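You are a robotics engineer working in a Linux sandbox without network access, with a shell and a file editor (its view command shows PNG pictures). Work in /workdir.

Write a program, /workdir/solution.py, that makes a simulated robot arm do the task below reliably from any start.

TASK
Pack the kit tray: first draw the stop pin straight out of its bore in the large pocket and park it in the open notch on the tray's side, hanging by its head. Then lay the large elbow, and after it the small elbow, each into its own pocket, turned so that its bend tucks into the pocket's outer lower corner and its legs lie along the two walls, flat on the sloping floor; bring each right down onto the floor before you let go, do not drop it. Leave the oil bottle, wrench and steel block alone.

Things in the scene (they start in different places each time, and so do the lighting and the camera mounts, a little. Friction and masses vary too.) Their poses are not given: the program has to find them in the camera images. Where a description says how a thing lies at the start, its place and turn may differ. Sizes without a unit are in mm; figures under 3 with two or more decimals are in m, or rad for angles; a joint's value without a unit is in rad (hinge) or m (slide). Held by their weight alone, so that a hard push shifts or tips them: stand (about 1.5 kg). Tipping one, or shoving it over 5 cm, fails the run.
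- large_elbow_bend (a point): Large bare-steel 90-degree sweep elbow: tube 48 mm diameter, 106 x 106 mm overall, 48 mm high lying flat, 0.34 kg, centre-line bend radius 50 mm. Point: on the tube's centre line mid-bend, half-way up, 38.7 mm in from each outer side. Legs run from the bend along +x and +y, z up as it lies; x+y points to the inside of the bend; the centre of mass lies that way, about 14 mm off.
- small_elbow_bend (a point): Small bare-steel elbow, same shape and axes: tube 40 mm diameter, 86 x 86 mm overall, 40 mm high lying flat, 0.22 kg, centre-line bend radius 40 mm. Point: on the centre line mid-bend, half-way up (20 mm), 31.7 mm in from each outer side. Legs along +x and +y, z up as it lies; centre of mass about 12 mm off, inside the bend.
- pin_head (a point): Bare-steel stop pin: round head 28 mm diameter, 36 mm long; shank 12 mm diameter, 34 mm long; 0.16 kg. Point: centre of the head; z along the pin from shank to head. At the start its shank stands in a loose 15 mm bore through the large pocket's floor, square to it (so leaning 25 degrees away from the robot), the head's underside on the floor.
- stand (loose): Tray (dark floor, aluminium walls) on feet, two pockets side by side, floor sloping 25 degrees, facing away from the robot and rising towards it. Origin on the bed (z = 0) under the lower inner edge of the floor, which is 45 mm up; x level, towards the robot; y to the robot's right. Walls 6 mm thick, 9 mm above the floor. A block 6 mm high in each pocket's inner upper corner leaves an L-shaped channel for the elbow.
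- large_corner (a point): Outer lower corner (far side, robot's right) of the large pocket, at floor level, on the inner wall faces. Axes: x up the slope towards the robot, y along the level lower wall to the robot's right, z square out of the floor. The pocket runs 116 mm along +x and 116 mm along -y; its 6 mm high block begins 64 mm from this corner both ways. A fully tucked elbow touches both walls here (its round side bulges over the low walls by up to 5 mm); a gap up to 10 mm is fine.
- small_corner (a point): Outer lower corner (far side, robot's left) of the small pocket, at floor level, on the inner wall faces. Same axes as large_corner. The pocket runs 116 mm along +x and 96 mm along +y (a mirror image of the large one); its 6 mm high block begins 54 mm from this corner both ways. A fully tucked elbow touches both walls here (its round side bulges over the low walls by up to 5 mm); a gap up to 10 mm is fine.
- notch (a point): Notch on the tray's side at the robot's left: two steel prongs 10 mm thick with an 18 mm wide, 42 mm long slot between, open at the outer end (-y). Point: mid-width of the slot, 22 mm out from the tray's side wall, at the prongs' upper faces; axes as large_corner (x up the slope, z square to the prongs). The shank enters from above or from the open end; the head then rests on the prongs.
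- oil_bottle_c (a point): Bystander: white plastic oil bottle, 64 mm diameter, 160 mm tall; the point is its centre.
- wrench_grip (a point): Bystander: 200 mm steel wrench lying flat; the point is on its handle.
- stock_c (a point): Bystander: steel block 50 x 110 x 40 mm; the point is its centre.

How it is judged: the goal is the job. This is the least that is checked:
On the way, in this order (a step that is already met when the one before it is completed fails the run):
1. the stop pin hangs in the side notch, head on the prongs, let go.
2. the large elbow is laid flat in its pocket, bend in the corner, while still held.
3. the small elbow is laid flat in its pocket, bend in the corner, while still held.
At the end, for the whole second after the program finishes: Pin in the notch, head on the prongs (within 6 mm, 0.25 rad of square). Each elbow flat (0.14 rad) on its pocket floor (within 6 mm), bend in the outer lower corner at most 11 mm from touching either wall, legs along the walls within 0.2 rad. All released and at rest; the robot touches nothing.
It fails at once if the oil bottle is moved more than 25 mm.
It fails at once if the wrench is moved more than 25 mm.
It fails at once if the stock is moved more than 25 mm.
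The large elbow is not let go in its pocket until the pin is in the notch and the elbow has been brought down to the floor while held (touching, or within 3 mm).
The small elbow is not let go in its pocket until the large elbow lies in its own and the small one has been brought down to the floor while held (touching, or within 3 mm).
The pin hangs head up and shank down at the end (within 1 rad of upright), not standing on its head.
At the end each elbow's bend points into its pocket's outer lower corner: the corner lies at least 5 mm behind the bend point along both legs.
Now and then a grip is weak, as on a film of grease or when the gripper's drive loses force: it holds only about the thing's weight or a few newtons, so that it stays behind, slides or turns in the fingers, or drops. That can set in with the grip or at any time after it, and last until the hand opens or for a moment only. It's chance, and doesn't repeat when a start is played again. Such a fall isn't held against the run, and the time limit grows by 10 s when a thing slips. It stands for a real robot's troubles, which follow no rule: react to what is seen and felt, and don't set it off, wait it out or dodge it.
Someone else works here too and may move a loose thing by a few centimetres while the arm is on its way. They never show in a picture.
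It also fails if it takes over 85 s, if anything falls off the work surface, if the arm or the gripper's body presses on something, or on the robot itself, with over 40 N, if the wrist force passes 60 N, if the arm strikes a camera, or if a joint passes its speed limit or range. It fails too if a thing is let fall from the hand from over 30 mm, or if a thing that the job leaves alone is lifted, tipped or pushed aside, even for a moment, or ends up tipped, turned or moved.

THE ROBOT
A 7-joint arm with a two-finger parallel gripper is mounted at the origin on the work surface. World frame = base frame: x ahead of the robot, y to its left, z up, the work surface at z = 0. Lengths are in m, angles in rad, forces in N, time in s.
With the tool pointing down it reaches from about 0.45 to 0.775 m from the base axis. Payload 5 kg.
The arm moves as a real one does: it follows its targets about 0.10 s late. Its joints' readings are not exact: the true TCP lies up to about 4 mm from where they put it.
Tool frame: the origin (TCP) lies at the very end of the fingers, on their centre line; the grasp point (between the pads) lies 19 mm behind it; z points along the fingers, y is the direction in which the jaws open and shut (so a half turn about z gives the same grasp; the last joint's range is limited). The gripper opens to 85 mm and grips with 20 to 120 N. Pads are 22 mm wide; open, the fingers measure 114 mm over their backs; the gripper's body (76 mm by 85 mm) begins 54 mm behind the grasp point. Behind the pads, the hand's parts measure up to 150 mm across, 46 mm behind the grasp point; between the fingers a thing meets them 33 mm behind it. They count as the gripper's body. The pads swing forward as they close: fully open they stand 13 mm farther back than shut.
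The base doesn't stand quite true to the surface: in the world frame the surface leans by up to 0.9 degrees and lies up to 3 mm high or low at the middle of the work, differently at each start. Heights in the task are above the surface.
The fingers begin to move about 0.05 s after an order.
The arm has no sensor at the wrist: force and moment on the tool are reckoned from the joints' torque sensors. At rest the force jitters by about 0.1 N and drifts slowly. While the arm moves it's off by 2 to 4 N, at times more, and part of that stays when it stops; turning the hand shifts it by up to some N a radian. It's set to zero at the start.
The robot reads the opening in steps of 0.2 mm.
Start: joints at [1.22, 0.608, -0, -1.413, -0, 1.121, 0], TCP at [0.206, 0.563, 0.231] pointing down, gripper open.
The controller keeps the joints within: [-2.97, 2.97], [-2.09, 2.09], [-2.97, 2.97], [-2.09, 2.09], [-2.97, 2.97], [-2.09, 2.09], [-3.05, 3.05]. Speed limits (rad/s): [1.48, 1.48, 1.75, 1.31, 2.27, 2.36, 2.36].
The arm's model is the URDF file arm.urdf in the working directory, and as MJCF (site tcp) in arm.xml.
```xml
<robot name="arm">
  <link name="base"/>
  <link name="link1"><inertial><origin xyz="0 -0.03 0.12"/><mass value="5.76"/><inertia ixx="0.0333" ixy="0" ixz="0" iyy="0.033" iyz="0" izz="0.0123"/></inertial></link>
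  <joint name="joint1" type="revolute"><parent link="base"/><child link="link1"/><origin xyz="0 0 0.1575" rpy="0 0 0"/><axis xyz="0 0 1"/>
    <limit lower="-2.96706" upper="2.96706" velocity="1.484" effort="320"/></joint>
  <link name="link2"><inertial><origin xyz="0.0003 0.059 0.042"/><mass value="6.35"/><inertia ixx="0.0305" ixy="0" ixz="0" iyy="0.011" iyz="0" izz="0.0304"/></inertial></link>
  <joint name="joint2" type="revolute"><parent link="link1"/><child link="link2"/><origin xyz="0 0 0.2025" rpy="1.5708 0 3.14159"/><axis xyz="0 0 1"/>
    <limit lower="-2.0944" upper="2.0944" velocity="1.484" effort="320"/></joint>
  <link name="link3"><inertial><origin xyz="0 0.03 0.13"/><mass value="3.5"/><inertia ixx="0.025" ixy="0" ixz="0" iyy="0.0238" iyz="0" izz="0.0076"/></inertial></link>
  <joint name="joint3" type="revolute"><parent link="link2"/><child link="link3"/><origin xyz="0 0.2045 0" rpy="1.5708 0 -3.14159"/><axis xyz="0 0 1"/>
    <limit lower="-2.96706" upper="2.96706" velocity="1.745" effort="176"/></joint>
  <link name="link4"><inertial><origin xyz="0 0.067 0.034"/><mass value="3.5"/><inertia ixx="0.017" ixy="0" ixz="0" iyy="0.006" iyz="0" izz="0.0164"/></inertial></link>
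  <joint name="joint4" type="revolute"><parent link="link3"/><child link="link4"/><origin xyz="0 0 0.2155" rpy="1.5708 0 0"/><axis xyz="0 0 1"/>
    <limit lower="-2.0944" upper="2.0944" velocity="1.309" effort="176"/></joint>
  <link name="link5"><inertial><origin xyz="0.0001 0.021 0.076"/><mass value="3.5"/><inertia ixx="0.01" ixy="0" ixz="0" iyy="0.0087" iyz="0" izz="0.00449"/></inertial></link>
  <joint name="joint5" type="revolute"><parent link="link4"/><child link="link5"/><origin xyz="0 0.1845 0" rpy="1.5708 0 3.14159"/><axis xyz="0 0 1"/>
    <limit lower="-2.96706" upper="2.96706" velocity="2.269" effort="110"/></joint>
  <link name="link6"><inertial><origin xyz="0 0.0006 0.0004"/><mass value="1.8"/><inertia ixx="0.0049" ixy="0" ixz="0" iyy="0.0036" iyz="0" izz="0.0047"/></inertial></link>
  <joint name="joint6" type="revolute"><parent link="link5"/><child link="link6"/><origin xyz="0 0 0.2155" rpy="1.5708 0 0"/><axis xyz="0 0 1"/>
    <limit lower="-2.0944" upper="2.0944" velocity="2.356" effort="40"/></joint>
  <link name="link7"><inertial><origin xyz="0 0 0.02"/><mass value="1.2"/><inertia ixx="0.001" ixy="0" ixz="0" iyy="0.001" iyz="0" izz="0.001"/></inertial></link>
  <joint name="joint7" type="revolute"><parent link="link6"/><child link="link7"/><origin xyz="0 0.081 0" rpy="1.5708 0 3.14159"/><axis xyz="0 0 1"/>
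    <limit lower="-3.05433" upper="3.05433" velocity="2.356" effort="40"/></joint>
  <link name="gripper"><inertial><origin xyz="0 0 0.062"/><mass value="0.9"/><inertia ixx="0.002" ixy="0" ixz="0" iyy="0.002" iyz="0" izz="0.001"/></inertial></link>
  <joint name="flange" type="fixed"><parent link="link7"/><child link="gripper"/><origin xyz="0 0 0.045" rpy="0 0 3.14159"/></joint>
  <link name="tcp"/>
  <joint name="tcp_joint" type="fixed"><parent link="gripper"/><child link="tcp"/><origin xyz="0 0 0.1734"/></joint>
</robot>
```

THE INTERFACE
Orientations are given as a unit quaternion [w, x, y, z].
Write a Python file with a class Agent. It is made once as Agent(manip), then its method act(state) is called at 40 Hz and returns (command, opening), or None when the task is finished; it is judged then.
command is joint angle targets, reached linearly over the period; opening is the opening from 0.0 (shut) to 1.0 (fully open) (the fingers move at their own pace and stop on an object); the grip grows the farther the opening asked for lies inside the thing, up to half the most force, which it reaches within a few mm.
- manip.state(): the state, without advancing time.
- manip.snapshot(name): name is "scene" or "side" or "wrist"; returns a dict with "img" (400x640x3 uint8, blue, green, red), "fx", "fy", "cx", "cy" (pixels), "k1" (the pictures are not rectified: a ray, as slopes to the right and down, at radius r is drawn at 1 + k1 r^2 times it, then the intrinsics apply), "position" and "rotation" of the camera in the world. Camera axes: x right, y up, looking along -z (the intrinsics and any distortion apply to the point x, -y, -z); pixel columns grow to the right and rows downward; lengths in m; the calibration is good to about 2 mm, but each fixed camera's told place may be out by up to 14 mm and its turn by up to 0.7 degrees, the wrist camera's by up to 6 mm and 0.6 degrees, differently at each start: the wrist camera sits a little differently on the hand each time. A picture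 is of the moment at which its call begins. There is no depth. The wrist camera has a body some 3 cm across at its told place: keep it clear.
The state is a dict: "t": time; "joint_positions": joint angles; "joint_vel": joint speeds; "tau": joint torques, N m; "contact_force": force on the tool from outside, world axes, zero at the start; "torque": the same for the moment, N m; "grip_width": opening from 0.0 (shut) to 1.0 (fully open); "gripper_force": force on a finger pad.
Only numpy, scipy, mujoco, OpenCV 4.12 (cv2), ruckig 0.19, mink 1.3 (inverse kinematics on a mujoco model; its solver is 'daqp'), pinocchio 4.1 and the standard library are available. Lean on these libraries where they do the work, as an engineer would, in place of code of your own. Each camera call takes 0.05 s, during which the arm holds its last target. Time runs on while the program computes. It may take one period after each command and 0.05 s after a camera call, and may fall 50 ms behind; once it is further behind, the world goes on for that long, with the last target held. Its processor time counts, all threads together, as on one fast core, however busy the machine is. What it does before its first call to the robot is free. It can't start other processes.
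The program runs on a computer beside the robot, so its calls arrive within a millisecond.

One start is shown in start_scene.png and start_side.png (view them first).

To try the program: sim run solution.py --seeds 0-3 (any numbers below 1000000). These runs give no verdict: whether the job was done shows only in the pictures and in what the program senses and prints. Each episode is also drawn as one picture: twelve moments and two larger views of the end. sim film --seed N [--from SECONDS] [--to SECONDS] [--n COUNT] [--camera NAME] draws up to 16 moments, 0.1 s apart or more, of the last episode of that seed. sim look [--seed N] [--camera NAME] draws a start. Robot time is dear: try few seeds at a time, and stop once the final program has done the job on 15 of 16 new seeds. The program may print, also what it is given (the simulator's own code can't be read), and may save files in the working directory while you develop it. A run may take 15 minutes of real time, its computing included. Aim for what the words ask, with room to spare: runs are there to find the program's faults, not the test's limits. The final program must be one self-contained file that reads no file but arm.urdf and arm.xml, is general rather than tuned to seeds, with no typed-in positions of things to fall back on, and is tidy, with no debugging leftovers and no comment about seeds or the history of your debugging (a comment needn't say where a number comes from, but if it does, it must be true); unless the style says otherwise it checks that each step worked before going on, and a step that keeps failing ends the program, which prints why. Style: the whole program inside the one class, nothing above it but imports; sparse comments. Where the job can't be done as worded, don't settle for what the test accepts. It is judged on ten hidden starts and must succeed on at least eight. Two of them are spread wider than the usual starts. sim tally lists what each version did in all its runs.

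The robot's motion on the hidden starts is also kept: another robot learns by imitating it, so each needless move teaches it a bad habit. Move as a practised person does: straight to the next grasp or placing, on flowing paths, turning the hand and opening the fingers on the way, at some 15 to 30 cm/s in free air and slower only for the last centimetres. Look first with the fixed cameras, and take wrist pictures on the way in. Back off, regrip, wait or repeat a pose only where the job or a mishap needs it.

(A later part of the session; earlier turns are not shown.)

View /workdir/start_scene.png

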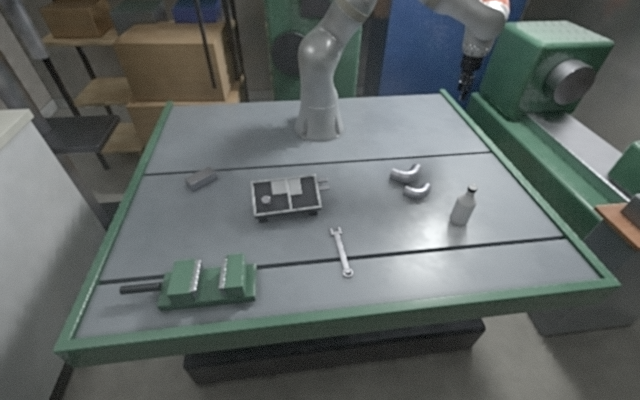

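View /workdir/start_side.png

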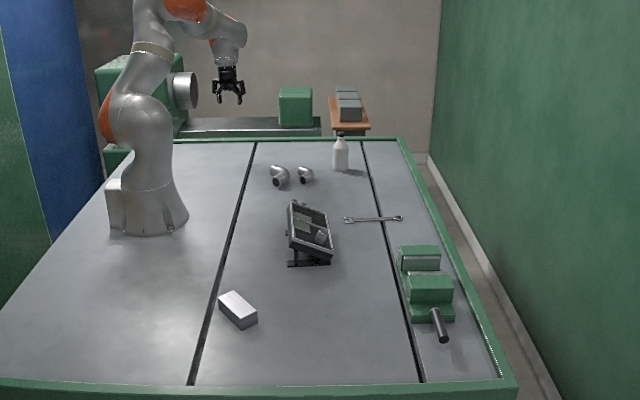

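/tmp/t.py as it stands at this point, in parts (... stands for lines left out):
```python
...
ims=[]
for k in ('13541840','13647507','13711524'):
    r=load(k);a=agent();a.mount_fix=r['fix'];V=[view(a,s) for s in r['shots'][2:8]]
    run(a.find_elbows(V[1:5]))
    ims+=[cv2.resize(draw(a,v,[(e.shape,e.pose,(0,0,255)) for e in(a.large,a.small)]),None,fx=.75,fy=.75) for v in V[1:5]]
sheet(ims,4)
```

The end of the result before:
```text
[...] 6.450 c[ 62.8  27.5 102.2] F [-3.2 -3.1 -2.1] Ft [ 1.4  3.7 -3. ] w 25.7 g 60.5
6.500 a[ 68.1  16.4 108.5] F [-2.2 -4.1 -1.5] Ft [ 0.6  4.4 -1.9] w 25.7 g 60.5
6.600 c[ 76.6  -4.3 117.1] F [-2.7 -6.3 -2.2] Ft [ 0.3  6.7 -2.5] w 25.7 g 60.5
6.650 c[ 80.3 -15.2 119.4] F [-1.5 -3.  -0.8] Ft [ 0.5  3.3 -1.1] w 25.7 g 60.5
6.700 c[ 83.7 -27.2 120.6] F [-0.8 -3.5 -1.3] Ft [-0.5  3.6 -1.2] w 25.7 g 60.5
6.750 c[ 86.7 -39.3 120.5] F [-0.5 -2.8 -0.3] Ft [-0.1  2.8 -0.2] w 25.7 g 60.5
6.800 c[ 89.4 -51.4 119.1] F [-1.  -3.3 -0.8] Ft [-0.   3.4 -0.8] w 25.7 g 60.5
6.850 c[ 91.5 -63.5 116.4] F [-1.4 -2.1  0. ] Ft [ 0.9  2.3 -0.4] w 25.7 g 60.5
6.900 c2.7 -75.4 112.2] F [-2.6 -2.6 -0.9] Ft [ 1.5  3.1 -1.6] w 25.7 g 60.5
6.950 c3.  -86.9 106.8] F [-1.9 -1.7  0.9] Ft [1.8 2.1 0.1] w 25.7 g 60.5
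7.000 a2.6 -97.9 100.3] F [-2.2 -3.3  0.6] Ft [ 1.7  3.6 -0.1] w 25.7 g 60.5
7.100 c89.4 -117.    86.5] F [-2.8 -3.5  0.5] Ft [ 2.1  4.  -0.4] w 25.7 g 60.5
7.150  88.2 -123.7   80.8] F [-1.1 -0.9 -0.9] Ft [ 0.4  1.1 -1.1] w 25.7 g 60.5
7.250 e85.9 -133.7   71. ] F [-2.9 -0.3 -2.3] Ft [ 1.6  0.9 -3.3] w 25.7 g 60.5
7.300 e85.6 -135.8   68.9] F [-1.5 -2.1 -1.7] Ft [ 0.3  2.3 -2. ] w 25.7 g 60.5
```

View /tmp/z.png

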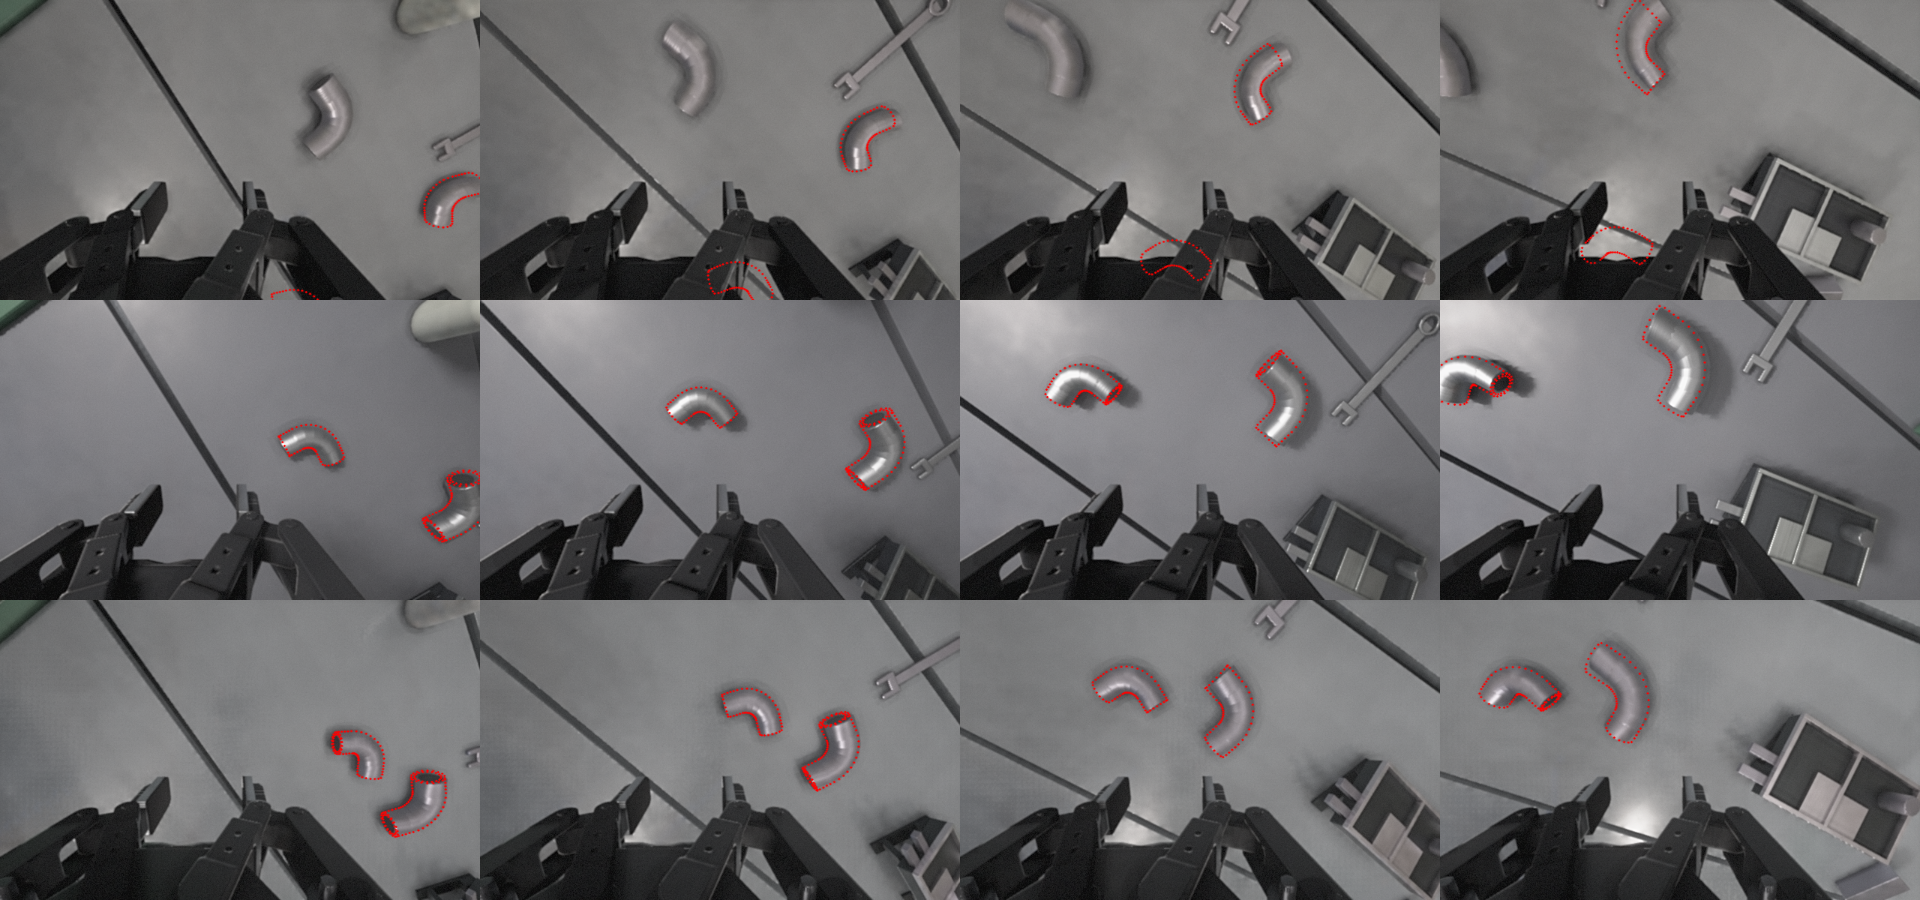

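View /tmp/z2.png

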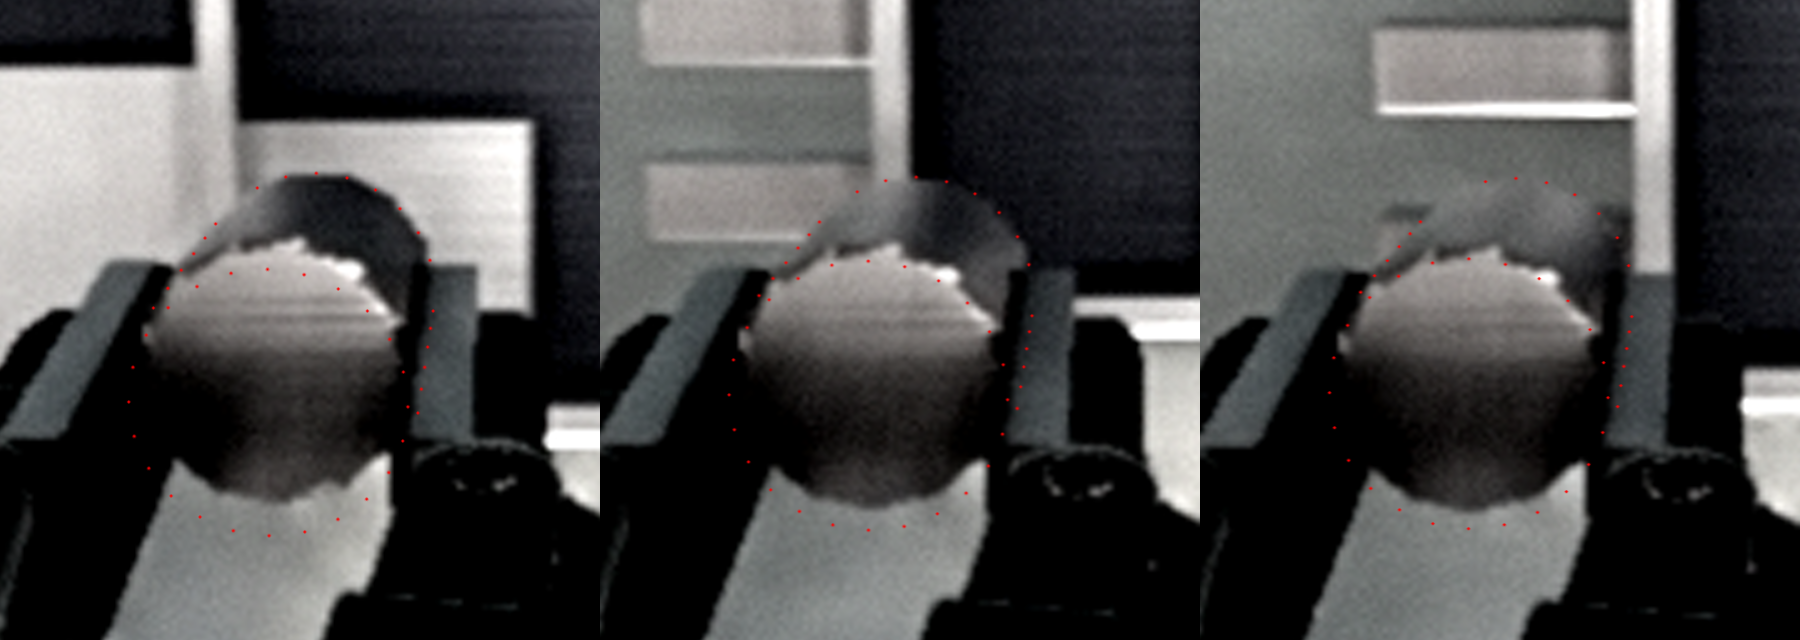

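```bash
cd /workdir; cat > /tmp/e.py <<'E'
import sys;sys.path.insert(0,'dev')
from ed import Ed
e=Ed()
e.r("WALL_GAP = 0.0035","WALL_GAP = 0.0025\n    FINGER_ROOM = 0.024")
e.r("    DOWN =","    UP = np.array([0.0, 0.0, 1.0])\n    DOWN =")
e.r("self.held = self.in_hand = None","self.held = self.in_hand = self.as_grasped = None\n        self.surveyed = False")
e.r("        self.surveyed = False\n\n    def swing_in","\n    def swing_in")
e.fn('pack','''
    def pack(self):
        yield from self.first_look()
        while thing := next((t for t in (self.pin, self.large, self.small) if not t.packed), None):
            if thing.pose is None:
                yield from self.chore
            try:
                if thing.lost:
                    yield from self.recover(thing)
                    continue
                if self.held is None:
                    yield from self.pick(thing)
                yield from self.place(thing)
            except self.Mishap as why:
                print(f"{self.state['t']:.1f} s, {thing.name}: {why}.")
                thing.mishaps += 1
                if thing.mishaps == self.TRIES:
                    raise self.Failure(f"the {thing.name} went wrong {self.TRIES} times")
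                thing.lost = self.held is None
                yield from self.back_off(thing)
        while self.strokes:
            yield
        print("The tray is packed.")
''')
e.fn('first_look','''
    def first_look(self):
        self.arm.update(self.state["joint_positions"])
        self.goal = self.coords(self.hand())
        self.first_scene = self.picture("scene")
        self.calibrate_wrist_camera()
        yield from self.find_tray(self.first_scene)
        yield from self.find_bottle(self.first_scene)
        yield from self.find_pin_in_pocket(self.first_scene)
''')
e.fn('pick','''
    def pick(self, thing):
        grip, thing.target = yield from self.choose_grip(thing)

        def hover():
            return thing.pose @ grip @ self.pose((0, 0, -thing.standoff))

        self.opening = (thing.width + self.FINGER_ROOM) / self.JAWS
        if self.surveyed:
            yield from self.travel(hover())
        else:
            yield from self.swing_in(self.coords(hover()))
        yield from self.home_in(hover, lambda view: self.sight(thing, view))
        self.move(self.coords(thing.pose @ grip, self.goal[5]), speed=0.13)
        yield from self.until_within(0.002, force_limit=10)
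        yield from self.grasp(thing)
        yield from self.lift(thing)
''')
e.fn('grasp','''
    def grasp(self, thing):
        self.opening = 0.0
        for _ in range(24):
            yield
            if self.state["gripper_force"] > 35:
                break
        if abs(self.width() - thing.width) > 0.007:
            raise self.Mishap(f"the fingers closed to {1e3 * self.width():.0f} mm")
        self.held = thing
        self.in_hand = np.linalg.inv(self.hand()) @ thing.pose
        self.in_hand[1, 3] = -thing.grip_shift * self.in_hand[1, 1]
        self.as_grasped = self.in_hand

    def lift(self, thing):
        """Lifts square to what the thing rests on, and farther by as much as it slides in the fingers."""
        way_out = self.support(thing)[:, 2]
        self.shift(thing.lift * way_out, speed=0.14)
        yield from self.until_within(0.03)
        yield from self.sight_in_hand((yield from self.glance()))
        if self.slid() > 0.003:
            self.shift(self.slid() * way_out, speed=0.14)
        yield from self.until_within(0.012 if thing is self.pin else 0.02)
''')
e.fn('place','''
    def place(self, thing):
        def hand_goal(height):
            return self.tray.pose @ self.pose((0, 0, height)) @ thing.target @ np.linalg.inv(self.in_hand)

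        def look(view):
            yield from self.sight_in_hand(view)
            return (yield from self.sight_tray(view))

        yield from self.travel(hand_goal(thing.lift))
        yield from self.home_in(lambda: hand_goal(thing.lift), look)
        if not (yield from self.lower(hand_goal)):
            yield from look((yield from self.glance()))
            if not self.seated(thing, self.hand() @ self.in_hand):
                raise self.Mishap("it did not come down in its place")
        yield from self.let_go(thing)
        self.shift(-self.hand()[:3, 2] * thing.standoff, speed=0.18)
        yield from self.until_within(0.04)
        seen = yield from self.sight(thing, (yield from self.glance()))
        if not (seen and self.seated(thing, thing.pose)):
            raise self.Mishap("it did not stay in its place")
        thing.packed = True
        yield from self.until_within(0.025)
''')
e.fn('set_down','''
    def lower(self, hand_goal):
        """Lowers the held thing square to the floor; True if the floor is felt where it should be."""
        normal = self.tray.pose[:3, 2]
        seat = hand_goal(0)[:3, 3]
        margin = 0.004 + min(0.006, self.slid() / 2)
        self.move(self.coords(hand_goal(margin), self.goal[5]), speed=0.11)
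        self.shift(np.zeros(3))
        pushes, creeping = [], False
        firm = self.state["gripper_force"] > 35
        while self.strokes:
            yield from self.tick()
            if not creeping and self.remaining() < 0.004:
                self.shift(-(2 * margin + 0.002) * normal, speed=0.008)
                creeping = True
            height = (self.hand()[:3, 3] - seat) @ normal
            if firm and self.state["gripper_force"] < 30 and height > 0.012:
                raise self.Mishap("the grip faltered")
            push = self.state["contact_force"] @ normal
            if height > 0.003 or not pushes:
                pushes.append(push)
            if push - np.median(pushes[-8:]) > (3.5 if height < margin + 0.001 else 6):
                self.hold_still()
                return abs(height) < 0.003
        return False
'''.replace("        self.shift(np.zeros(3))\n",""))
e.fn('let_go','''
    def let_go(self, thing):
        thing.pose, thing.on_tray, thing.askew = self.hand() @ self.in_hand, True, False
        self.held = None
        self.opening = min(1.0, (self.width() + 0.016) / self.JAWS)
        for _ in range(20):
            yield
            if self.width() > self.opening * self.JAWS - 0.004:
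                break
''')
e.fn('check_placed','''
    def seated(self, thing, pose):
        seen = np.linalg.inv(self.tray.pose) @ pose
        off = seen[:3, 3] - thing.seat[:3, 3]
        lean = np.arccos(min(1, seen[2, 2]))
        if thing is self.pin:
            return abs(off).max() < 0.0055 and lean < 0.2
        turn = np.arccos(min(1, seen[:3, 1] @ thing.seat[:3, 1]))
        gaps = off[:2] * np.sign(thing.seat[:2, 1]) + self.WALL_GAP
        return -0.007 < gaps.min() and gaps.max() < 0.009 and abs(off[2]) < 0.004 and lean < 0.12 and turn < 0.17

    def slid(self):
        return np.linalg.norm(self.in_hand[:3, 3] - self.as_grasped[:3, 3])
''')
e.fn('recover','')
e.fn('home_in','''
    def home_in(self, hover, look):
        """Corrects the way to the hover pose by wrist pictures until they agree with it."""
        for distance in (0.15, 0.035, 0.012, 0.003, 0.003):
            yield from self.until_within(distance)
            seen = yield from look((yield from self.glance()))
            goal = self.coords(hover(), self.goal[5])
            correction = self.extent(goal - self.goal)
            self.move(goal)
            if seen and distance < 0.1 and correction < 0.008:
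                yield from self.until_within(0.015)
                return
        raise self.Mishap("the pictures do not settle where to go")

    # ---- after a mishap ----

    def back_off(self, thing):
        self.brake()
        if self.held:
            way_out, centre = self.tray.pose[:3, 2], (self.tray.pose @ thing.seat)[:3, 3]
        else:
            way_out, centre = -self.hand()[:3, 2], thing.pose[:3, 3]
            self.opening = (thing.width + self.FINGER_ROOM) / self.JAWS
        self.shift(np.clip(0.07 - (self.goal[:3] - centre) @ way_out, 0.01, 0.08) * way_out, speed=0.15)
        while self.strokes:
            yield

    def recover(self, thing):
        """Finds a lost thing: under the hand, else from higher up, else where the scene has changed."""
        found = yield from self.search(thing, 0.06)
        if not found:
            yield from self.look_over(thing.pose[:3, 3])
            found = yield from self.search(thing, 0.25)
        if not found:
            for spot in (yield from self.changed_spots(thing)):
                thing.pose = spot
                yield from self.look_over(spot[:3, 3])
                if found := (yield from self.search(thing, 0.12)):
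                    break
        if not found:
            raise self.Failure(f"the {thing.name} cannot be found")
        thing.lost = False
        thing.packed = thing is self.pin and self.seated(thing, thing.pose)

    def look_over(self, spot):
        outward = self.unit(spot * (1, 1, 0))
        radius = np.clip(spot @ outward - 0.03, 0.47, 0.72)
        coords = np.r_[radius * outward + 0.19 * self.UP, 0, 0, np.arctan2(outward[1], outward[0])]
        yield from self.travel(self.hand_poses(coords[None])[0])
        yield from self.until_within(0.005)

    def resting_poses(self, thing):
        """The ways a thing can lie on a level face, about the face's origin."""
        lying = self.pose((0, 0, thing.radius), (0, -np.pi / 2 if thing is self.pin else 0, 0))
        return [self.pose(turn=(0, 0, yaw)) @ lying for yaw in np.arange(24) * np.pi / 12]

    def search(self, thing, radius):
        """Looks for a thing within the radius of where it was lost, on the bed or on the tray."""
        view = yield from self.glance()
        yield from self.sight_tray(view)
        view = self.masked(view, but=thing)
        centre, tray = thing.pose[:3, 3], self.tray.pose
        lying = self.resting_poses(thing)
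        on_bed = [self.pose((*(centre[:2] + offset), 0)) for offset in self.tiles((-0.24, 0.24), (-0.24, 0.24), 0.06)]
        on_tray = [tray @ self.pose((x, y, 0.003)) for x, y in self.tiles((0.03, 0.09), (-0.12, 0.12), 0.06)]
        groups = [(on_bed, lying, False, False), (on_tray, lying, True, True)]
        if thing is self.pin:
            upright = [tray @ self.pose((x, y, 0)) for x, y in (self.BORE, self.NOTCH[:2])]
            groups.append((upright, [self.pose((0, 0, 0.018))], True, False))
        best = 0.0
        for places, turns, on_tray, askew in groups:
            places = [place for place in places if np.linalg.norm(place[:2, 3] - centre[:2]) < radius + 0.045]
            span = 0.03 if len(turns) > 1 else 0.006
            fits = yield from self.scan(thing.shape, view, places, turns, span, 0.003)
            for _, guess in fits[:8]:
                trial = SimpleNamespace(**{**vars(thing), "pose": guess, "on_tray": on_tray, "askew": askew})
                trial.pose, quality = yield from self.fit_near(trial, view, 0.008, 0.2)
                quality -= 0.05 * askew
                if quality > best and self.plausible(trial):
                    best, found = quality, trial
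        if best < self.FOUND:
            return False
        thing.pose, thing.on_tray, thing.askew = found.pose, found.on_tray, found.askew
        return True

    def plausible(self, thing):
        x, y, _ = np.linalg.solve(self.tray.pose, thing.pose[:, 3])[:3] - (0.058, 0, 0)
        if thing.on_tray:
            return abs(x) < 0.075 and -0.16 < y < 0.12
        return abs(x + 0.025) > 0.06 or abs(y) > 0.115

    def changed_spots(self, thing):
        """Likely places of a thing among the pixels that differ from the first scene picture."""
        view = self.masked(self.picture("scene"), but=thing)
        changed = cv2.GaussianBlur(abs(view.image - self.first_scene.image)[..., 0], (0, 0), 1.5) > 0.06
        view.mask &= cv2.dilate(changed.astype(np.uint8), np.ones((5, 5)))
        joints = np.vstack([self.arm.data.xpos, self.hand()[:3, 3]])
        links = np.linspace(joints[:-1], joints[1:], 5).reshape(-1, 3)
        self.mask_spheres(view, np.c_[links, np.interp(links[:, 2], (0.2, 0.4), (0.04, 0.09))])
        places = [self.pose((x, y, 0)) for x, y in self.tiles((0.32, 0.88), (-0.56, 0.56), 0.08)]
        fits = yield from self.scan(thing.shape, view, places, self.resting_poses(thing)[::2], 0.04, 0.004)
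        return [pose for _, pose in self.distinct(fits, 0.1)[:4]]
''')
e.r("    NOTCH =","    BORE = (0.038, 0.070)\n    FOUND = 0.36\n    NOTCH =")
e.fn('grip_options','''
    def grip_options(self, thing):
        """Yields (penalty, the tool's pose in the thing's frame, the thing's pose in the tray)."""
        flips = [self.pose(turn=(0, 0, flip)) @ self.DOWN for flip in (0, np.pi)]
        if thing is self.pin and not self.upright(thing):
            # The hand leans over the head, so that it can stand the pin up.
            for flip, pitch, spin in itertools.product(flips, (0.7, 0.95, 1.2, 1.45), (0, -0.5, 0.5, -1, -1.5)):
                lowest = 0.011 if thing.on_tray else 0.004
                tip = (lowest + 0.011 * np.cos(pitch) - thing.radius, 0, 0)
                yield 2 * pitch + abs(spin), self.pose(tip, (0, pitch, 0)) @ flip, thing.seat @ self.pose(turn=(0, 0, spin))
            return
        for flip, pitch in itertools.product(flips, (0, 0.15, -0.15, 0.3, -0.3, 0.45, -0.45)):
            depth = thing.depth - 0.008 * abs(pitch) - 0.003 * thing.askew
            grip = self.pose((0, thing.grip_shift, 0), (0, pitch, 0)) @ flip @ self.pose((0, 0, depth))
            yield 5 * abs(pitch), grip, thing.seat

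    def upright(self, thing):
        return thing is self.pin and thing.on_tray and not thing.askew

    def support(self, thing):
        return self.tray.pose[:3, :3] if thing.on_tray else np.eye(3)
''')
e.r("self.hand_spheres(thing.width + 0.024)","self.hand_spheres(thing.width + self.FINGER_ROOM)")
e.r("0.012 - self.clearance","0.008 - self.clearance")
e.r("            options.append((cost, grip, target, lifted + hands))\n","            options.append((cost, grip, target, lifted + hands))\n            yield from self.breathe()\n")
e.r("min(0.022, ends)","min(0.015, 0.8 * ends)")
e.r("(0.015, 0.035, 0.06, 0.1)","(0.015, 0.03, 0.045, 0.065, 0.1)")
e.r("self.carry_spheres(thing.pose, thing.spheres) for thing in self.things\n                    if thing is not but and thing.pose is not None]","self.carry_spheres(thing.pose, thing.spheres + (0, 0, 0, thing.berth))\n                    for thing in self.things if thing is not but and thing.pose is not None]")
e.r("[speed], [0.8], [5.0]","[speed], [0.9], [6.0]")
e.r("self.move(here + 0.25 * velocity","self.move(here + 0.23 * velocity")
e.fn('tick','''
    def tick(self):
        yield
        if self.held and self.width() < self.held.width - 0.009:
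            self.held.pose, self.held.on_tray = self.hand() @ self.in_hand, False
            self.held = None
            raise self.Mishap("it slipped out of the fingers")
''')
e.r('''        tiles = itertools.product(np.arange(0.4, 0.85, 0.1), np.arange(-0.5, 0.25, 0.1))
        found = yield from self.scan(self.tray_sketch, [view], turns, tiles, 0.05, 0.005)''','''        places = [self.pose((x, y, 0)) for x, y in self.tiles((0.4, 0.8), (-0.5, 0.2), 0.1)]
        found = yield from self.scan(self.tray_sketch, view, places, turns, 0.05, 0.005)''')
e.r("found[0][1], [view], sigma","found[0][1], view, sigma")
e.r("pads, guess, [view],","pads, guess, view,")
e.r("self.sweep(pads, [view],","self.sweep(pads, view,")
e.fn('find_bottle','''
    def find_bottle(self, view):
        places = [self.pose((x, y, 0)) for x, y in self.tiles((0.46, 0.94), (-0.1, 0.7), 0.16)]
        found = yield from self.scan(self.bottle.shape, view, places, [np.eye(4)], 0.08, 0.004)
        self.bottle.pose = found[0][1]
''')
e.fn('find_pin_in_pocket','''
    def find_pin_in_pocket(self, view):
        middle = self.tray.pose @ self.pose((0.05, 0.06, 0.018))
        _, self.pin.pose = self.sweep(self.pin.shape, view, [middle], middle[:3, :2].T, 0.03, 0.002)[0]
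        self.pin.on_tray = True
''')
e.r("yield from self.find_pin_in_pocket","self.find_pin_in_pocket")
e.fn('find_elbows','''
    def find_elbows(self, views):
        """The scene picture suggests spots; the wrist pictures tell which elbow lies where, and how."""
        scene = self.masked(self.first_scene, but=None)
        self.mask_tray(scene, self.first_tray)
        places = [self.pose((x, y, 0)) for x, y in self.tiles((0.32, 0.8), (-0.08, 0.56), 0.08)]
        fits = yield from self.scan(self.small.shape, scene, places, self.resting_poses(self.small), 0.04, 0.005)
        spots = [pose for _, pose in self.distinct(fits, 0.05)[:8]]
        candidates = []
        for elbow in (self.large, self.small):
            candidates.append([])
            for spot in spots:
                candidates[-1].append((yield from self.weigh_spot(elbow, spot, views)))
        pairs = [(a[0] + b[0], a[1], b[1]) for a, b in itertools.product(*candidates)
                 if np.linalg.norm(a[1][:3, 3] - b[1][:3, 3]) > 0.06]
        _, self.large.pose, self.small.pose = max(pairs, key=lambda pair: pair[0])

    def weigh_spot(self, elbow, spot, views):
        """The evidence that the elbow lies near the spot, and its pose."""
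        sightings = [(0.15, spot)]
        for view in views:
            fits = yield from self.scan(elbow.shape, view, [self.pose(spot[:3, 3] * (1, 1, 0))],
                                        self.resting_poses(elbow), 0.048, 0.004, keep=4)
            if fits:
                sigma = (0.01, 0.01, 0.003, 0.005, 0.005, 0.2)
                pose, quality = yield from self.best_fit(elbow.shape, fits[0][1], fits[1:], view, sigma)
                sightings.append((quality, pose))
        sightings.sort(key=lambda sighting: -sighting[0])
        return np.average([quality for quality, _ in (sightings * 2)[:2]], weights=(2, 1)), sightings[0][1]

    def mask_tray(self, view, pose):
        corners = np.array(list(itertools.product((-0.01, 0.125), (-0.16, 0.12), (-0.04, 0.015))))
        cv2.fillConvexPoly(view.mask, cv2.convexHull(self.project(view, self.carry(pose, corners)).astype(np.int32)), 0)
''')
e.r('''        if quality < 0.25:
''','''        self.first_tray = self.tray.pose
        if quality < 0.25:
''')
e.r("self.sweep(self.tray_sketch, [view], turns","self.sweep(self.tray_sketch, view, turns")
e.r('''        if quality > 0.55:
            self.tray.pose = pose
            for thing in self.things:
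                if thing.on_tray:
                    thing.pose = pose @ np.linalg.inv(old) @ thing.pose
''','''        if quality < 0.5:
            return False
        self.tray.pose = pose
        for thing in self.things:
            if thing.on_tray:
                thing.pose = pose @ np.linalg.inv(old) @ thing.pose
        return True
''')
e.fn('sight','''
    def sight(self, thing, view):
        """Finds a thing near where it was last seen."""
        if thing.on_tray:
            yield from self.sight_tray(view)
        span, turn = (0.015, 0.2) if thing.on_tray else (0.055, 0.6)
        pose, quality = yield from self.fit_near(thing, self.masked(view, but=thing), span, turn)
        if quality > self.SEEN:
            thing.pose = pose
        return quality > self.SEEN

    def fit_near(self, thing, view, span, turn):
        support = self.support(thing)
        yaws, sigma = np.arange(-turn, turn + 0.01, 0.1), (0.005, 0.005, 0.0015, 0.005, 0.005, 0.1)
        if self.upright(thing):
            yaws, sigma = [0], (0.005, 0.005, 0.0003, 0.003, 0.003, 0.003)
        elif thing.askew:
            sigma = (0.005, 0.005, 0.003, 0.06, 0.06, 0.1)
        turns = [self.turned(thing.pose, yaw * support[:, 2]) for yaw in yaws]
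        fits = self.sweep(thing.shape, view, turns, support.T[:2], span, 0.0015 if span < 0.02 else 0.0027)
        return (yield from self.best_fit(thing.shape, thing.pose, fits[:4], view, sigma, support))
''')
e.r("FOUND = 0.36","SEEN, FOUND = 0.22, 0.36")
e.r("expected, [view], sigma","expected, view, sigma");e.r("guess, [view], sigma","guess, view, sigma")
e.fn('sight_in_hand','''
    def sight_in_hand(self, view):
        """Tracks the held thing, which can slide between the pads and turn about the jaws' axis."""
        thing, axes = self.held, view.hand[:3, :3]
        view = self.masked(view, but=thing)
        expected = view.hand @ self.in_hand
        pose, quality = self.refine(thing.shape, expected, view, (0.001, 0.0005, 0.001, 0.01, 0.01, 0.01), axes=axes)
        sunk = self.pose(0.008 * axes[:, 2]) @ expected
        turns = [self.turned(sunk, pitch * axes[:, 1]) for pitch in np.linspace(-0.5, 0.5, 11)]
        yield from self.breathe()
        fits = self.sweep(thing.shape, view, turns, axes.T[::2], 0.014, 0.0014)
        loose = (0.003, 0.0005, 0.004, 0.03, 0.06, 0.02)
        slipped, slipped_quality = yield from self.best_fit(thing.shape, expected, fits[:4], view, loose, axes)
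        if slipped_quality > 1.15 * quality + 0.02:
            pose, quality = slipped, slipped_quality
        if quality > self.SEEN:
            self.in_hand = np.linalg.inv(view.hand) @ pose
''')
e.fn('masked','''
    def masked(self, view, but):
        """The same view without the pixels that other things cover."""
        view = SimpleNamespace(**{**vars(view), "mask": view.mask.copy(), "fields": {}})
        for thing in self.things:
            if thing is not but and thing.pose is not None and not thing.lost:
                pose = view.hand @ self.in_hand if thing is self.held else thing.pose
                self.mask_spheres(view, self.carry_spheres(pose, thing.spheres))
        return view

    def mask_spheres(self, view, spheres):
        depths = (spheres[:, :3] - view.camera[:3, 3]) @ view.camera[:3, 2]
        for (u, v), radius, depth in zip(self.project(view, spheres[:, :3]), spheres[:, 3], depths):
            if depth > 0.05:
                cv2.circle(view.mask, (int(u), int(v)), int(1.1 * view.focal[0] * radius / depth) + 2, 0, -1)
''')
e.fn('mask_hand','''
    def mask_hand(self, view):
        half = 1e3 * self.width() / 2
        tip = -13 * self.state["grip_width"] ** 2
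        # Corners as (y, z, half-breadth in x), mm.
        finger = [(half, tip, 12), (half + 9, tip, 12), (half, tip - 40, 12), (half + 17, tip - 40, 12), (half + 17, tip - 14, 8)]
        links = [(half + 5, tip - 42, 14), (half + 36, tip - 46, 14), (half - 1, tip - 58, 20), (8, -95, 20), (62, -95, 20)]
        for part, side in itertools.product((finger, links), (-1, 1)):
            corners = np.array([(x, side * y, z) for y, z, breadth in part for x in (-breadth, breadth)])
            pixels = self.project(view, self.carry(view.hand, 1e-3 * corners))
            cv2.fillConvexPoly(view.mask, cv2.convexHull(pixels.astype(np.int32)), 0)
        palm = self.project(view, self.carry(view.hand, np.array([[-0.024, 0, -0.055]])))
        view.mask[int(palm[0, 1]):] = 0
'''.replace("-0.024, 0, -0.055","0.006, 0, -0.069"))
e.fn('sweep','''
    def sweep(self, shape, view, poses, axes, span, step):
        """Shifts each pose over a grid along the two axes; returns each one's best (score, pose), the best first."""
        poses = np.array(poses)
        shifts = self.tiles((-span, span), (-span, span), step)
        world, pixels, normals, visible = self.outline(shape, poses, view)
        slopes = [(self.project(view, world + 0.01 * axis) - pixels) / 0.01 for axis in axes]
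        maps = np.stack(slopes + [pixels]).astype(np.float32)
        grid = np.c_[shifts, np.ones(len(shifts))].T.astype(np.float32)
        u, v = (maps[..., i].reshape(3, -1).T @ grid for i in (0, 1))
        step_pixels = step * view.focal[0] / np.linalg.norm(world[0, 0] - view.camera[:3, 3])
        found = cv2.remap(self.edge_field(view, shape.signed, 1.2 if step_pixels < 4.5 else 2.4), u, v, cv2.INTER_NEAREST)
        nx, ny = np.moveaxis(normals, -1, 0)
        wanted = (nx, ny) if shape.signed else (nx * nx - ny * ny, 2 * nx * ny)
        weights = np.stack([*wanted, np.ones_like(nx)], 1) * (visible / visible.sum(1, keepdims=True))[:, None]
        sums = weights.astype(np.float32) @ found.reshape(len(poses), visible.shape[1], -1)
        scores = (sums[:, 0, 0::3] + sums[:, 1, 1::3]) / (sums[:, 2, 2::3] + 0.4)
        poses[:, :3, 3] += shifts[scores.argmax(1)] @ axes
        return sorted(zip(scores.max(1), poses), key=lambda fit: -fit[0])
''')
e.fn('scan','''
    def scan(self, shape, view, places, turns, span, step, keep=1):
        """Sweeps the plane round each place that is in view; returns their best fits, the best first."""
        found = []
        for place in places:
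            if (abs(self.project(view, place[:3, 3]) - (320, 170)) < (330, 180)).all():
                found += self.sweep(shape, view, place @ np.array(turns), place[:3, :2].T, span, step)[:keep]
                yield from self.breathe()
        return sorted(found, key=lambda fit: -fit[0])
''')
e.fn('shows','''
    @staticmethod
    def distinct(fits, distance):
        kept = []
        for score, pose in fits:
            if all(np.linalg.norm(pose[:3, 3] - other[:3, 3]) > distance for _, other in kept):
                kept.append((score, pose))
        return kept

    @staticmethod
    def tiles(xs, ys, step):
        axes = [np.arange(low, high + step / 2, step) for low, high in (xs, ys)]
        return np.stack(np.meshgrid(*axes), -1).reshape(-1, 2)
''')
e.r("def refine(self, shape, pose, views,","def refine(self, shape, pose, view,")
e.r("np.vstack([self.edge_rows(shape, pose, view, reach) for view in views])","self.edge_rows(shape, pose, view, reach)")
e.r("np.mean(weight * np.exp(-(offset - motion @ change) ** 2))","weight @ np.exp(-(offset - motion @ change) ** 2) / (len(rows) + 12)")
e.r("pose=None, on_tray=False, views=[], **facts)","pose=None, on_tray=False, askew=False, lost=False, packed=False, mishaps=0, **facts)")
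e.r("lift=0.045)","lift=0.045, berth=0.004)");e.r("lift=0.054)","lift=0.054, berth=0.002)");e.r("radii, rings, 14))","radii, rings, 14), berth=0.02)")
e.r("0.006], 6), rings, 24)","0.006], 6), rings, 36)")
e.r("rings = [(0.018 * up, up, 0.0131, True), (-0.0172 * up, -up, 0.0138, True)]","rings = [(0.018 * up, up, 0.0131, True), (-0.0172 * up, -up, 0.0138, True), (-0.0515 * up, -up, 0.0058, True)]")
e.r("        angles = np.arange(count) * 2 * np.pi / count\n        parts = []\n        for centre, axis, radius, rim in rings:\n","        parts = []\n        for centre, axis, radius, rim in rings:\n            angles = np.linspace(0, 2 * np.pi, int(2 * np.pi * radius / spacing), endpoint=False)\n")
e.r("np.tile(axis, (count, 1)), np.cross","np.tile(axis, (len(angles), 1)), np.cross");e.r("radii, rings, count)","radii, rings, spacing)")
e.r("rings, 36)","rings, 0.0025)");e.r("radius, rings, 18)","radius, rings, 0.31 * radius)");e.r("rings, 14)","rings, 0.009)")
e.save()
E
python /tmp/e.py; sed -i 's/def refine(s, shape, pose, views,/def refine(s, shape, pose, v,/; s/super().refine(shape, pose, views,/super().refine(shape, pose, v,/; /v = views\[-1\]/d' dev/tail.py
python - <<'E'
s=open('/workdir/dev/tail.py').read()
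s=s.replace("""mine = [f for f in s.fits[n:] if f['fn'] == 'best_fit']; f""","""mine = [f for f in s.fits[n:] if f['fn'] == 'best_fit' and f['idx'] == a[3].idx]; f""")
s=s.replace("""        s.fits[n:] = [g for g in s.fits[n:] if g['fn'] != 'best_fit']
""","""        for g in mine:
            if g is not f: g['fn'] = 'x'
        f['by'] = sys._getframe(1).f_code.co_name
""").replace("fits=s.fits,","fits=[f for f in s.fits if f['fn'] != 'x'], inhand=s.notes,")
s=s.replace("    def act(s, st):","""    def sight_in_hand(s, v):
        old = s.in_hand; r = yield from super().sight_in_hand(v); s.notes.append((v.idx, s.held.name, old, s.in_hand)); return r
    def act(s, st):""")
open('/workdir/dev/tail.py','w').write(s)
E
sed -i "s/    if not lo<=f\['t'\]<=hi: continue/    if not lo<=f['t']<=hi or f.get('by')=='weigh_spot': continue/; s/if f\['idx'\]<3/if f['idx']<2/" dev/show.py
cat > /tmp/t.py <<'E'
import sys;sys.path.insert(0,'dev')
from off import *
ims=[]
for k in ('13541840','13647507','13711524','13628291'):
    r=load(k);a=agent();a.mount_fix=r['fix'];V=[view(a,s) for s in r['shots'][:8]]
    a.first_scene=V[0];run(a.find_tray(V[0]));run(a.find_bottle(V[0]))
    ws=a.weigh_spot
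    def w(e,s,v):
        x=yield from ws(e,s,v);print('  ',e.name[0],round(x[0],2),six(x[1])[[0,1,5]],end='');return x
    a.weigh_spot=w;t=time.time()
    run(a.find_elbows(V[3:7]));print('\n',time.time()-t)
    ims+=[cv2.resize(draw(a,v,[(e.shape,e.pose,(0,0,255)) for e in(a.large,a.small)],mask=v.mask),None,fx=.75,fy=.75) for v in V[3:7]]
    for f in r['fits']:
        if f['fn']=='sight_in_hand':
            v=view(a,r['shots'][f['idx']]);a.held=next(t for t in a.things if t.name==f['name']);a.in_hand=np.linalg.inv(f['hand'])@f['T0']
            a.large.pose=a.small.pose=None
            rf=a.refine
            def R(*x,**k):
                T,q=rf(*x,**k);print('    ',round(q,2),six(np.linalg.inv(v.hand)@T)[[0,2,4]],end='');return T,q
            a.refine=R;run(a.sight_in_hand(v));a.refine=rf;print('\n',f['name'],six(a.in_hand))
sheet(ims,4)
E
python /tmp/t.py
```

View /tmp/z.png

```text
   l 0.55 [511.4 355.2  56.9]   l 0.3 [ 643.4  128.  -168.5]   l 0.51 [511.4 355.2  56.9]   l 0.27 [ 795.6   72.4 -135.1]   l 0.19 [734.1 435.5  27.9]   l 0.33 [ 434.4 -157.5  -31. ]   l 0.15 [825. 260.  75.]   l 0.23 [560.3 322.9  59.3]   s 0.4 [505.6 372.6  58.8]   s 0.36 [ 638.5  119.8 -166.8]   s 0.36 [513.  366.5  70. ]   s 0.26 [ 796.1  104.4 -134.6]   s 0.23 [ 734.4  450.6 -153. ]   s 0.33 [ 436.3 -162.8  -57.3]   s 0.15 [825. 260.  75.]   s 0.21 [554.8 330.3  60.3]
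 1.282074213027954
     0.49 [-0.  -5.6 -0.3]     0.53 [-0.6 -4.5 -0.7]     0.53 [-0.6 -4.4 -0.8]     0.53 [-1.1 -3.4 -1.1]     0.4 [  3.8 -10.6   8. ]     0.47 [ 0.5 -5.6  0.6]
 pin [ -0.   -0.3  -5.6 179.7  -0.3 180. ]
     0.45 [-0.  -5.2 -0.9]     0.47 [-0.4 -4.6 -1.1]     0.48 [-0.7 -4.  -1.1]     0.3 [-11.2   4.4  23.7]     0.43 [ 0.1 -4.6  0.2]     0.32 [ -6.8   4.6 -24.3]
 pin [ -0.   -0.2  -5.2 179.7  -0.9 180. ]
   l 0.46 [665.2  69.7  49.9]   l 0.28 [ 803.    55.  -133.6]   l 0.36 [690.9  73.5 -42. ]   l 0.27 [490.7 358.9 124.5]   l 0.19 [734.8 316.6 -60.4]   l 0.19 [750.7 415.5  13.5]   l 0.31 [405.7 407.7 154.2]   l 0.21 [ 422.6 -157.9 -138.1]   s 0.33 [685.5  86.8 -41.7]   s 0.27 [ 803.7   40.1 -132.8]   s 0.35 [658.2  33.9 139.3]   s 0.55 [472.3 350.5 136.3]   s 0.21 [732.  330.1 -61.9]   s 0.22 [ 768.3  429.9 -155.4]   s 0.28 [427.5 363.9 -59.2]   s 0.27 [ 417.9 -171.4  -33.3]
 1.3282849788665771
     0.46 [-0.4 -4.3  8.9]     0.5 [-0.8 -3.3  9.1]     0.49 [-0.7 -3.6  9.1]     0.5 [ 0.  -4.6  9.6]     0.23 [-6.4 18.4 26.1]     0.51 [-1.3 -2.3  8.7]
 pin [ -0.4  -0.3  -4.3 180.    8.9 180. ]
     0.43 [-0.4 -4.3  8.7]     0.46 [-0.4 -4.4  9. ]     0.37 [-7.3 -9.8 35.3]     0.42 [-0.6 -3.6  9.1]     0.26 [-9.7  2.8 22.1]     0.43 [-6.  -9.2 30.3]
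 pin [  -0.4   -0.4   -4.3 -179.9    8.7  180. ]
   l 0.4 [578.   86.5  26.3]   l 0.28 [535.5 265.7 105.1]   l 0.34 [580.9  86.8  26.8]   l 0.3 [549.8 277.1 101.8]   l 0.15 [760. 430.  75.]   l 0.15 [595. 505. -30.]   l 0.19 [344.  449.   93.1]   l 0.1 [325. -60.  90.]   s 0.34 [568.2  92.3  16. ]   s 0.54 [538.6 264.7 106.7]   s 0.35 [587.2 103.5  43.9]   s 0.54 [540.3 268.1 104.9]   s 0.15 [760. 430.  75.]   s 0.13 [595. 505. -30.]   s 0.21 [333.9 440.   77.3]   s 0.21 [277.2 -17.7  88.7]
 1.258242130279541
     0.49 [-0.  -5.4  0.7]     0.52 [ 0.1 -5.5  1.2]     0.52 [ 0.2 -5.7  1.2]     0.27 [-1.2 11.8 18.4]     0.51 [ 0.2 -5.7  1.3]     0.25 [-1.1 18.  14.7]
 pin [ -0.   -0.1  -5.4 179.8   0.7 180. ]
     0.41 [ 0.2 -5.5  0.8]     0.41 [-0.  -5.2  0.6]     0.42 [-0.5 -4.4  0.2]     0.27 [ -8.    6.6 -29. ]     0.27 [ -7.8   7.2 -23.4]     0.23 [-3.3 18.4 21.1]
 pin [   0.2   -0.2   -5.5  179.8    0.8 -180. ]
     0.31 [  0.  -15.7  -0.1]     0.39 [  0.1 -17.6  -3.1]     0.41 [  0.  -18.2  -1.3]     0.43 [ -0.  -19.8  -4.1]     0.4 [  0.2 -15.5   2.4]     0.21 [-2.9 -1.3 10.7]
 large elbow [  0.1   0.9 -17.6 179.2  -3.1  -0.6]
     0.46 [  0.5 -16.2  -0.4]     0.47 [  0.3 -17.3  -0.7]     0.48 [  0.3 -17.7  -1.1]     0.47 [  0.2 -19.4  -3.9]     0.46 [  0.6 -15.8   2. ]     0.43 [  0.6 -20.1 -10.7]
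 large elbow [  0.5   0.9 -16.2 180.   -0.4  -0.5]
   l 0.41 [470.  332.7  10.8]   l 0.34 [655.2 211.3 161.6]   l 0.37 [667.1 -98.4 158.8]   l 0.41 [470.  332.7  10.8]   l 0.18 [719.1 376.2 149.7]   l 0.37 [ 668.1 -100.1  157.7]   l 0.19 [348.9 -51.9  32.2]   l 0.16 [409.4 -69.2 -92.9]   s 0.35 [498.1 322.   27.9]   s 0.38 [650.6 204.2 162.4]   s 0.35 [615.1 -79.7 127.3]   s 0.32 [455.1 333.1   0.7]   s 0.18 [728.6 336.9 -60.8]   s 0.3 [ 651.9  -80.8 -178.2]   s 0.19 [353.7 -39.8  31.2]   s 0.19 [411.5 -69.5 -95.3]
 1.3330657482147217
     0.37 [ 1.7 -3.7  8.7]     0.36 [ 2.  -4.4  8.9]     0.55 [ 0.2  2.5 11.7]     0.56 [-0.4  3.7 10.9]     0.37 [-8.8  4.  36.4]     0.34 [-8.1  5.2 32.1]
 pin [ -0.4  -0.5   3.7 179.7  10.9 180. ]
     0.35 [ 2.  -4.   8.6]     0.36 [ 2.2 -3.1 10.9]     0.35 [-9.2  4.2 36.8]     0.37 [-7.4  5.  30.6]     0.51 [-0.1  3.1 11.1]     0.4 [-4.8  6.  20.8]
 pin [  -0.1   -0.3    3.1 -180.    11.1  180. ]
     0.34 [ 2.8 -3.4 10.4]     0.43 [ 0.9  1.7 10.7]     0.36 [-8.9  2.4 39. ]     0.34 [-7.4  3.2 33.8]     0.46 [ 0.5  2.5 10.5]     0.43 [ 1.2  1.1 11.4]
 pin [   0.9   -0.1    1.7 -179.9   10.7  180. ]
```

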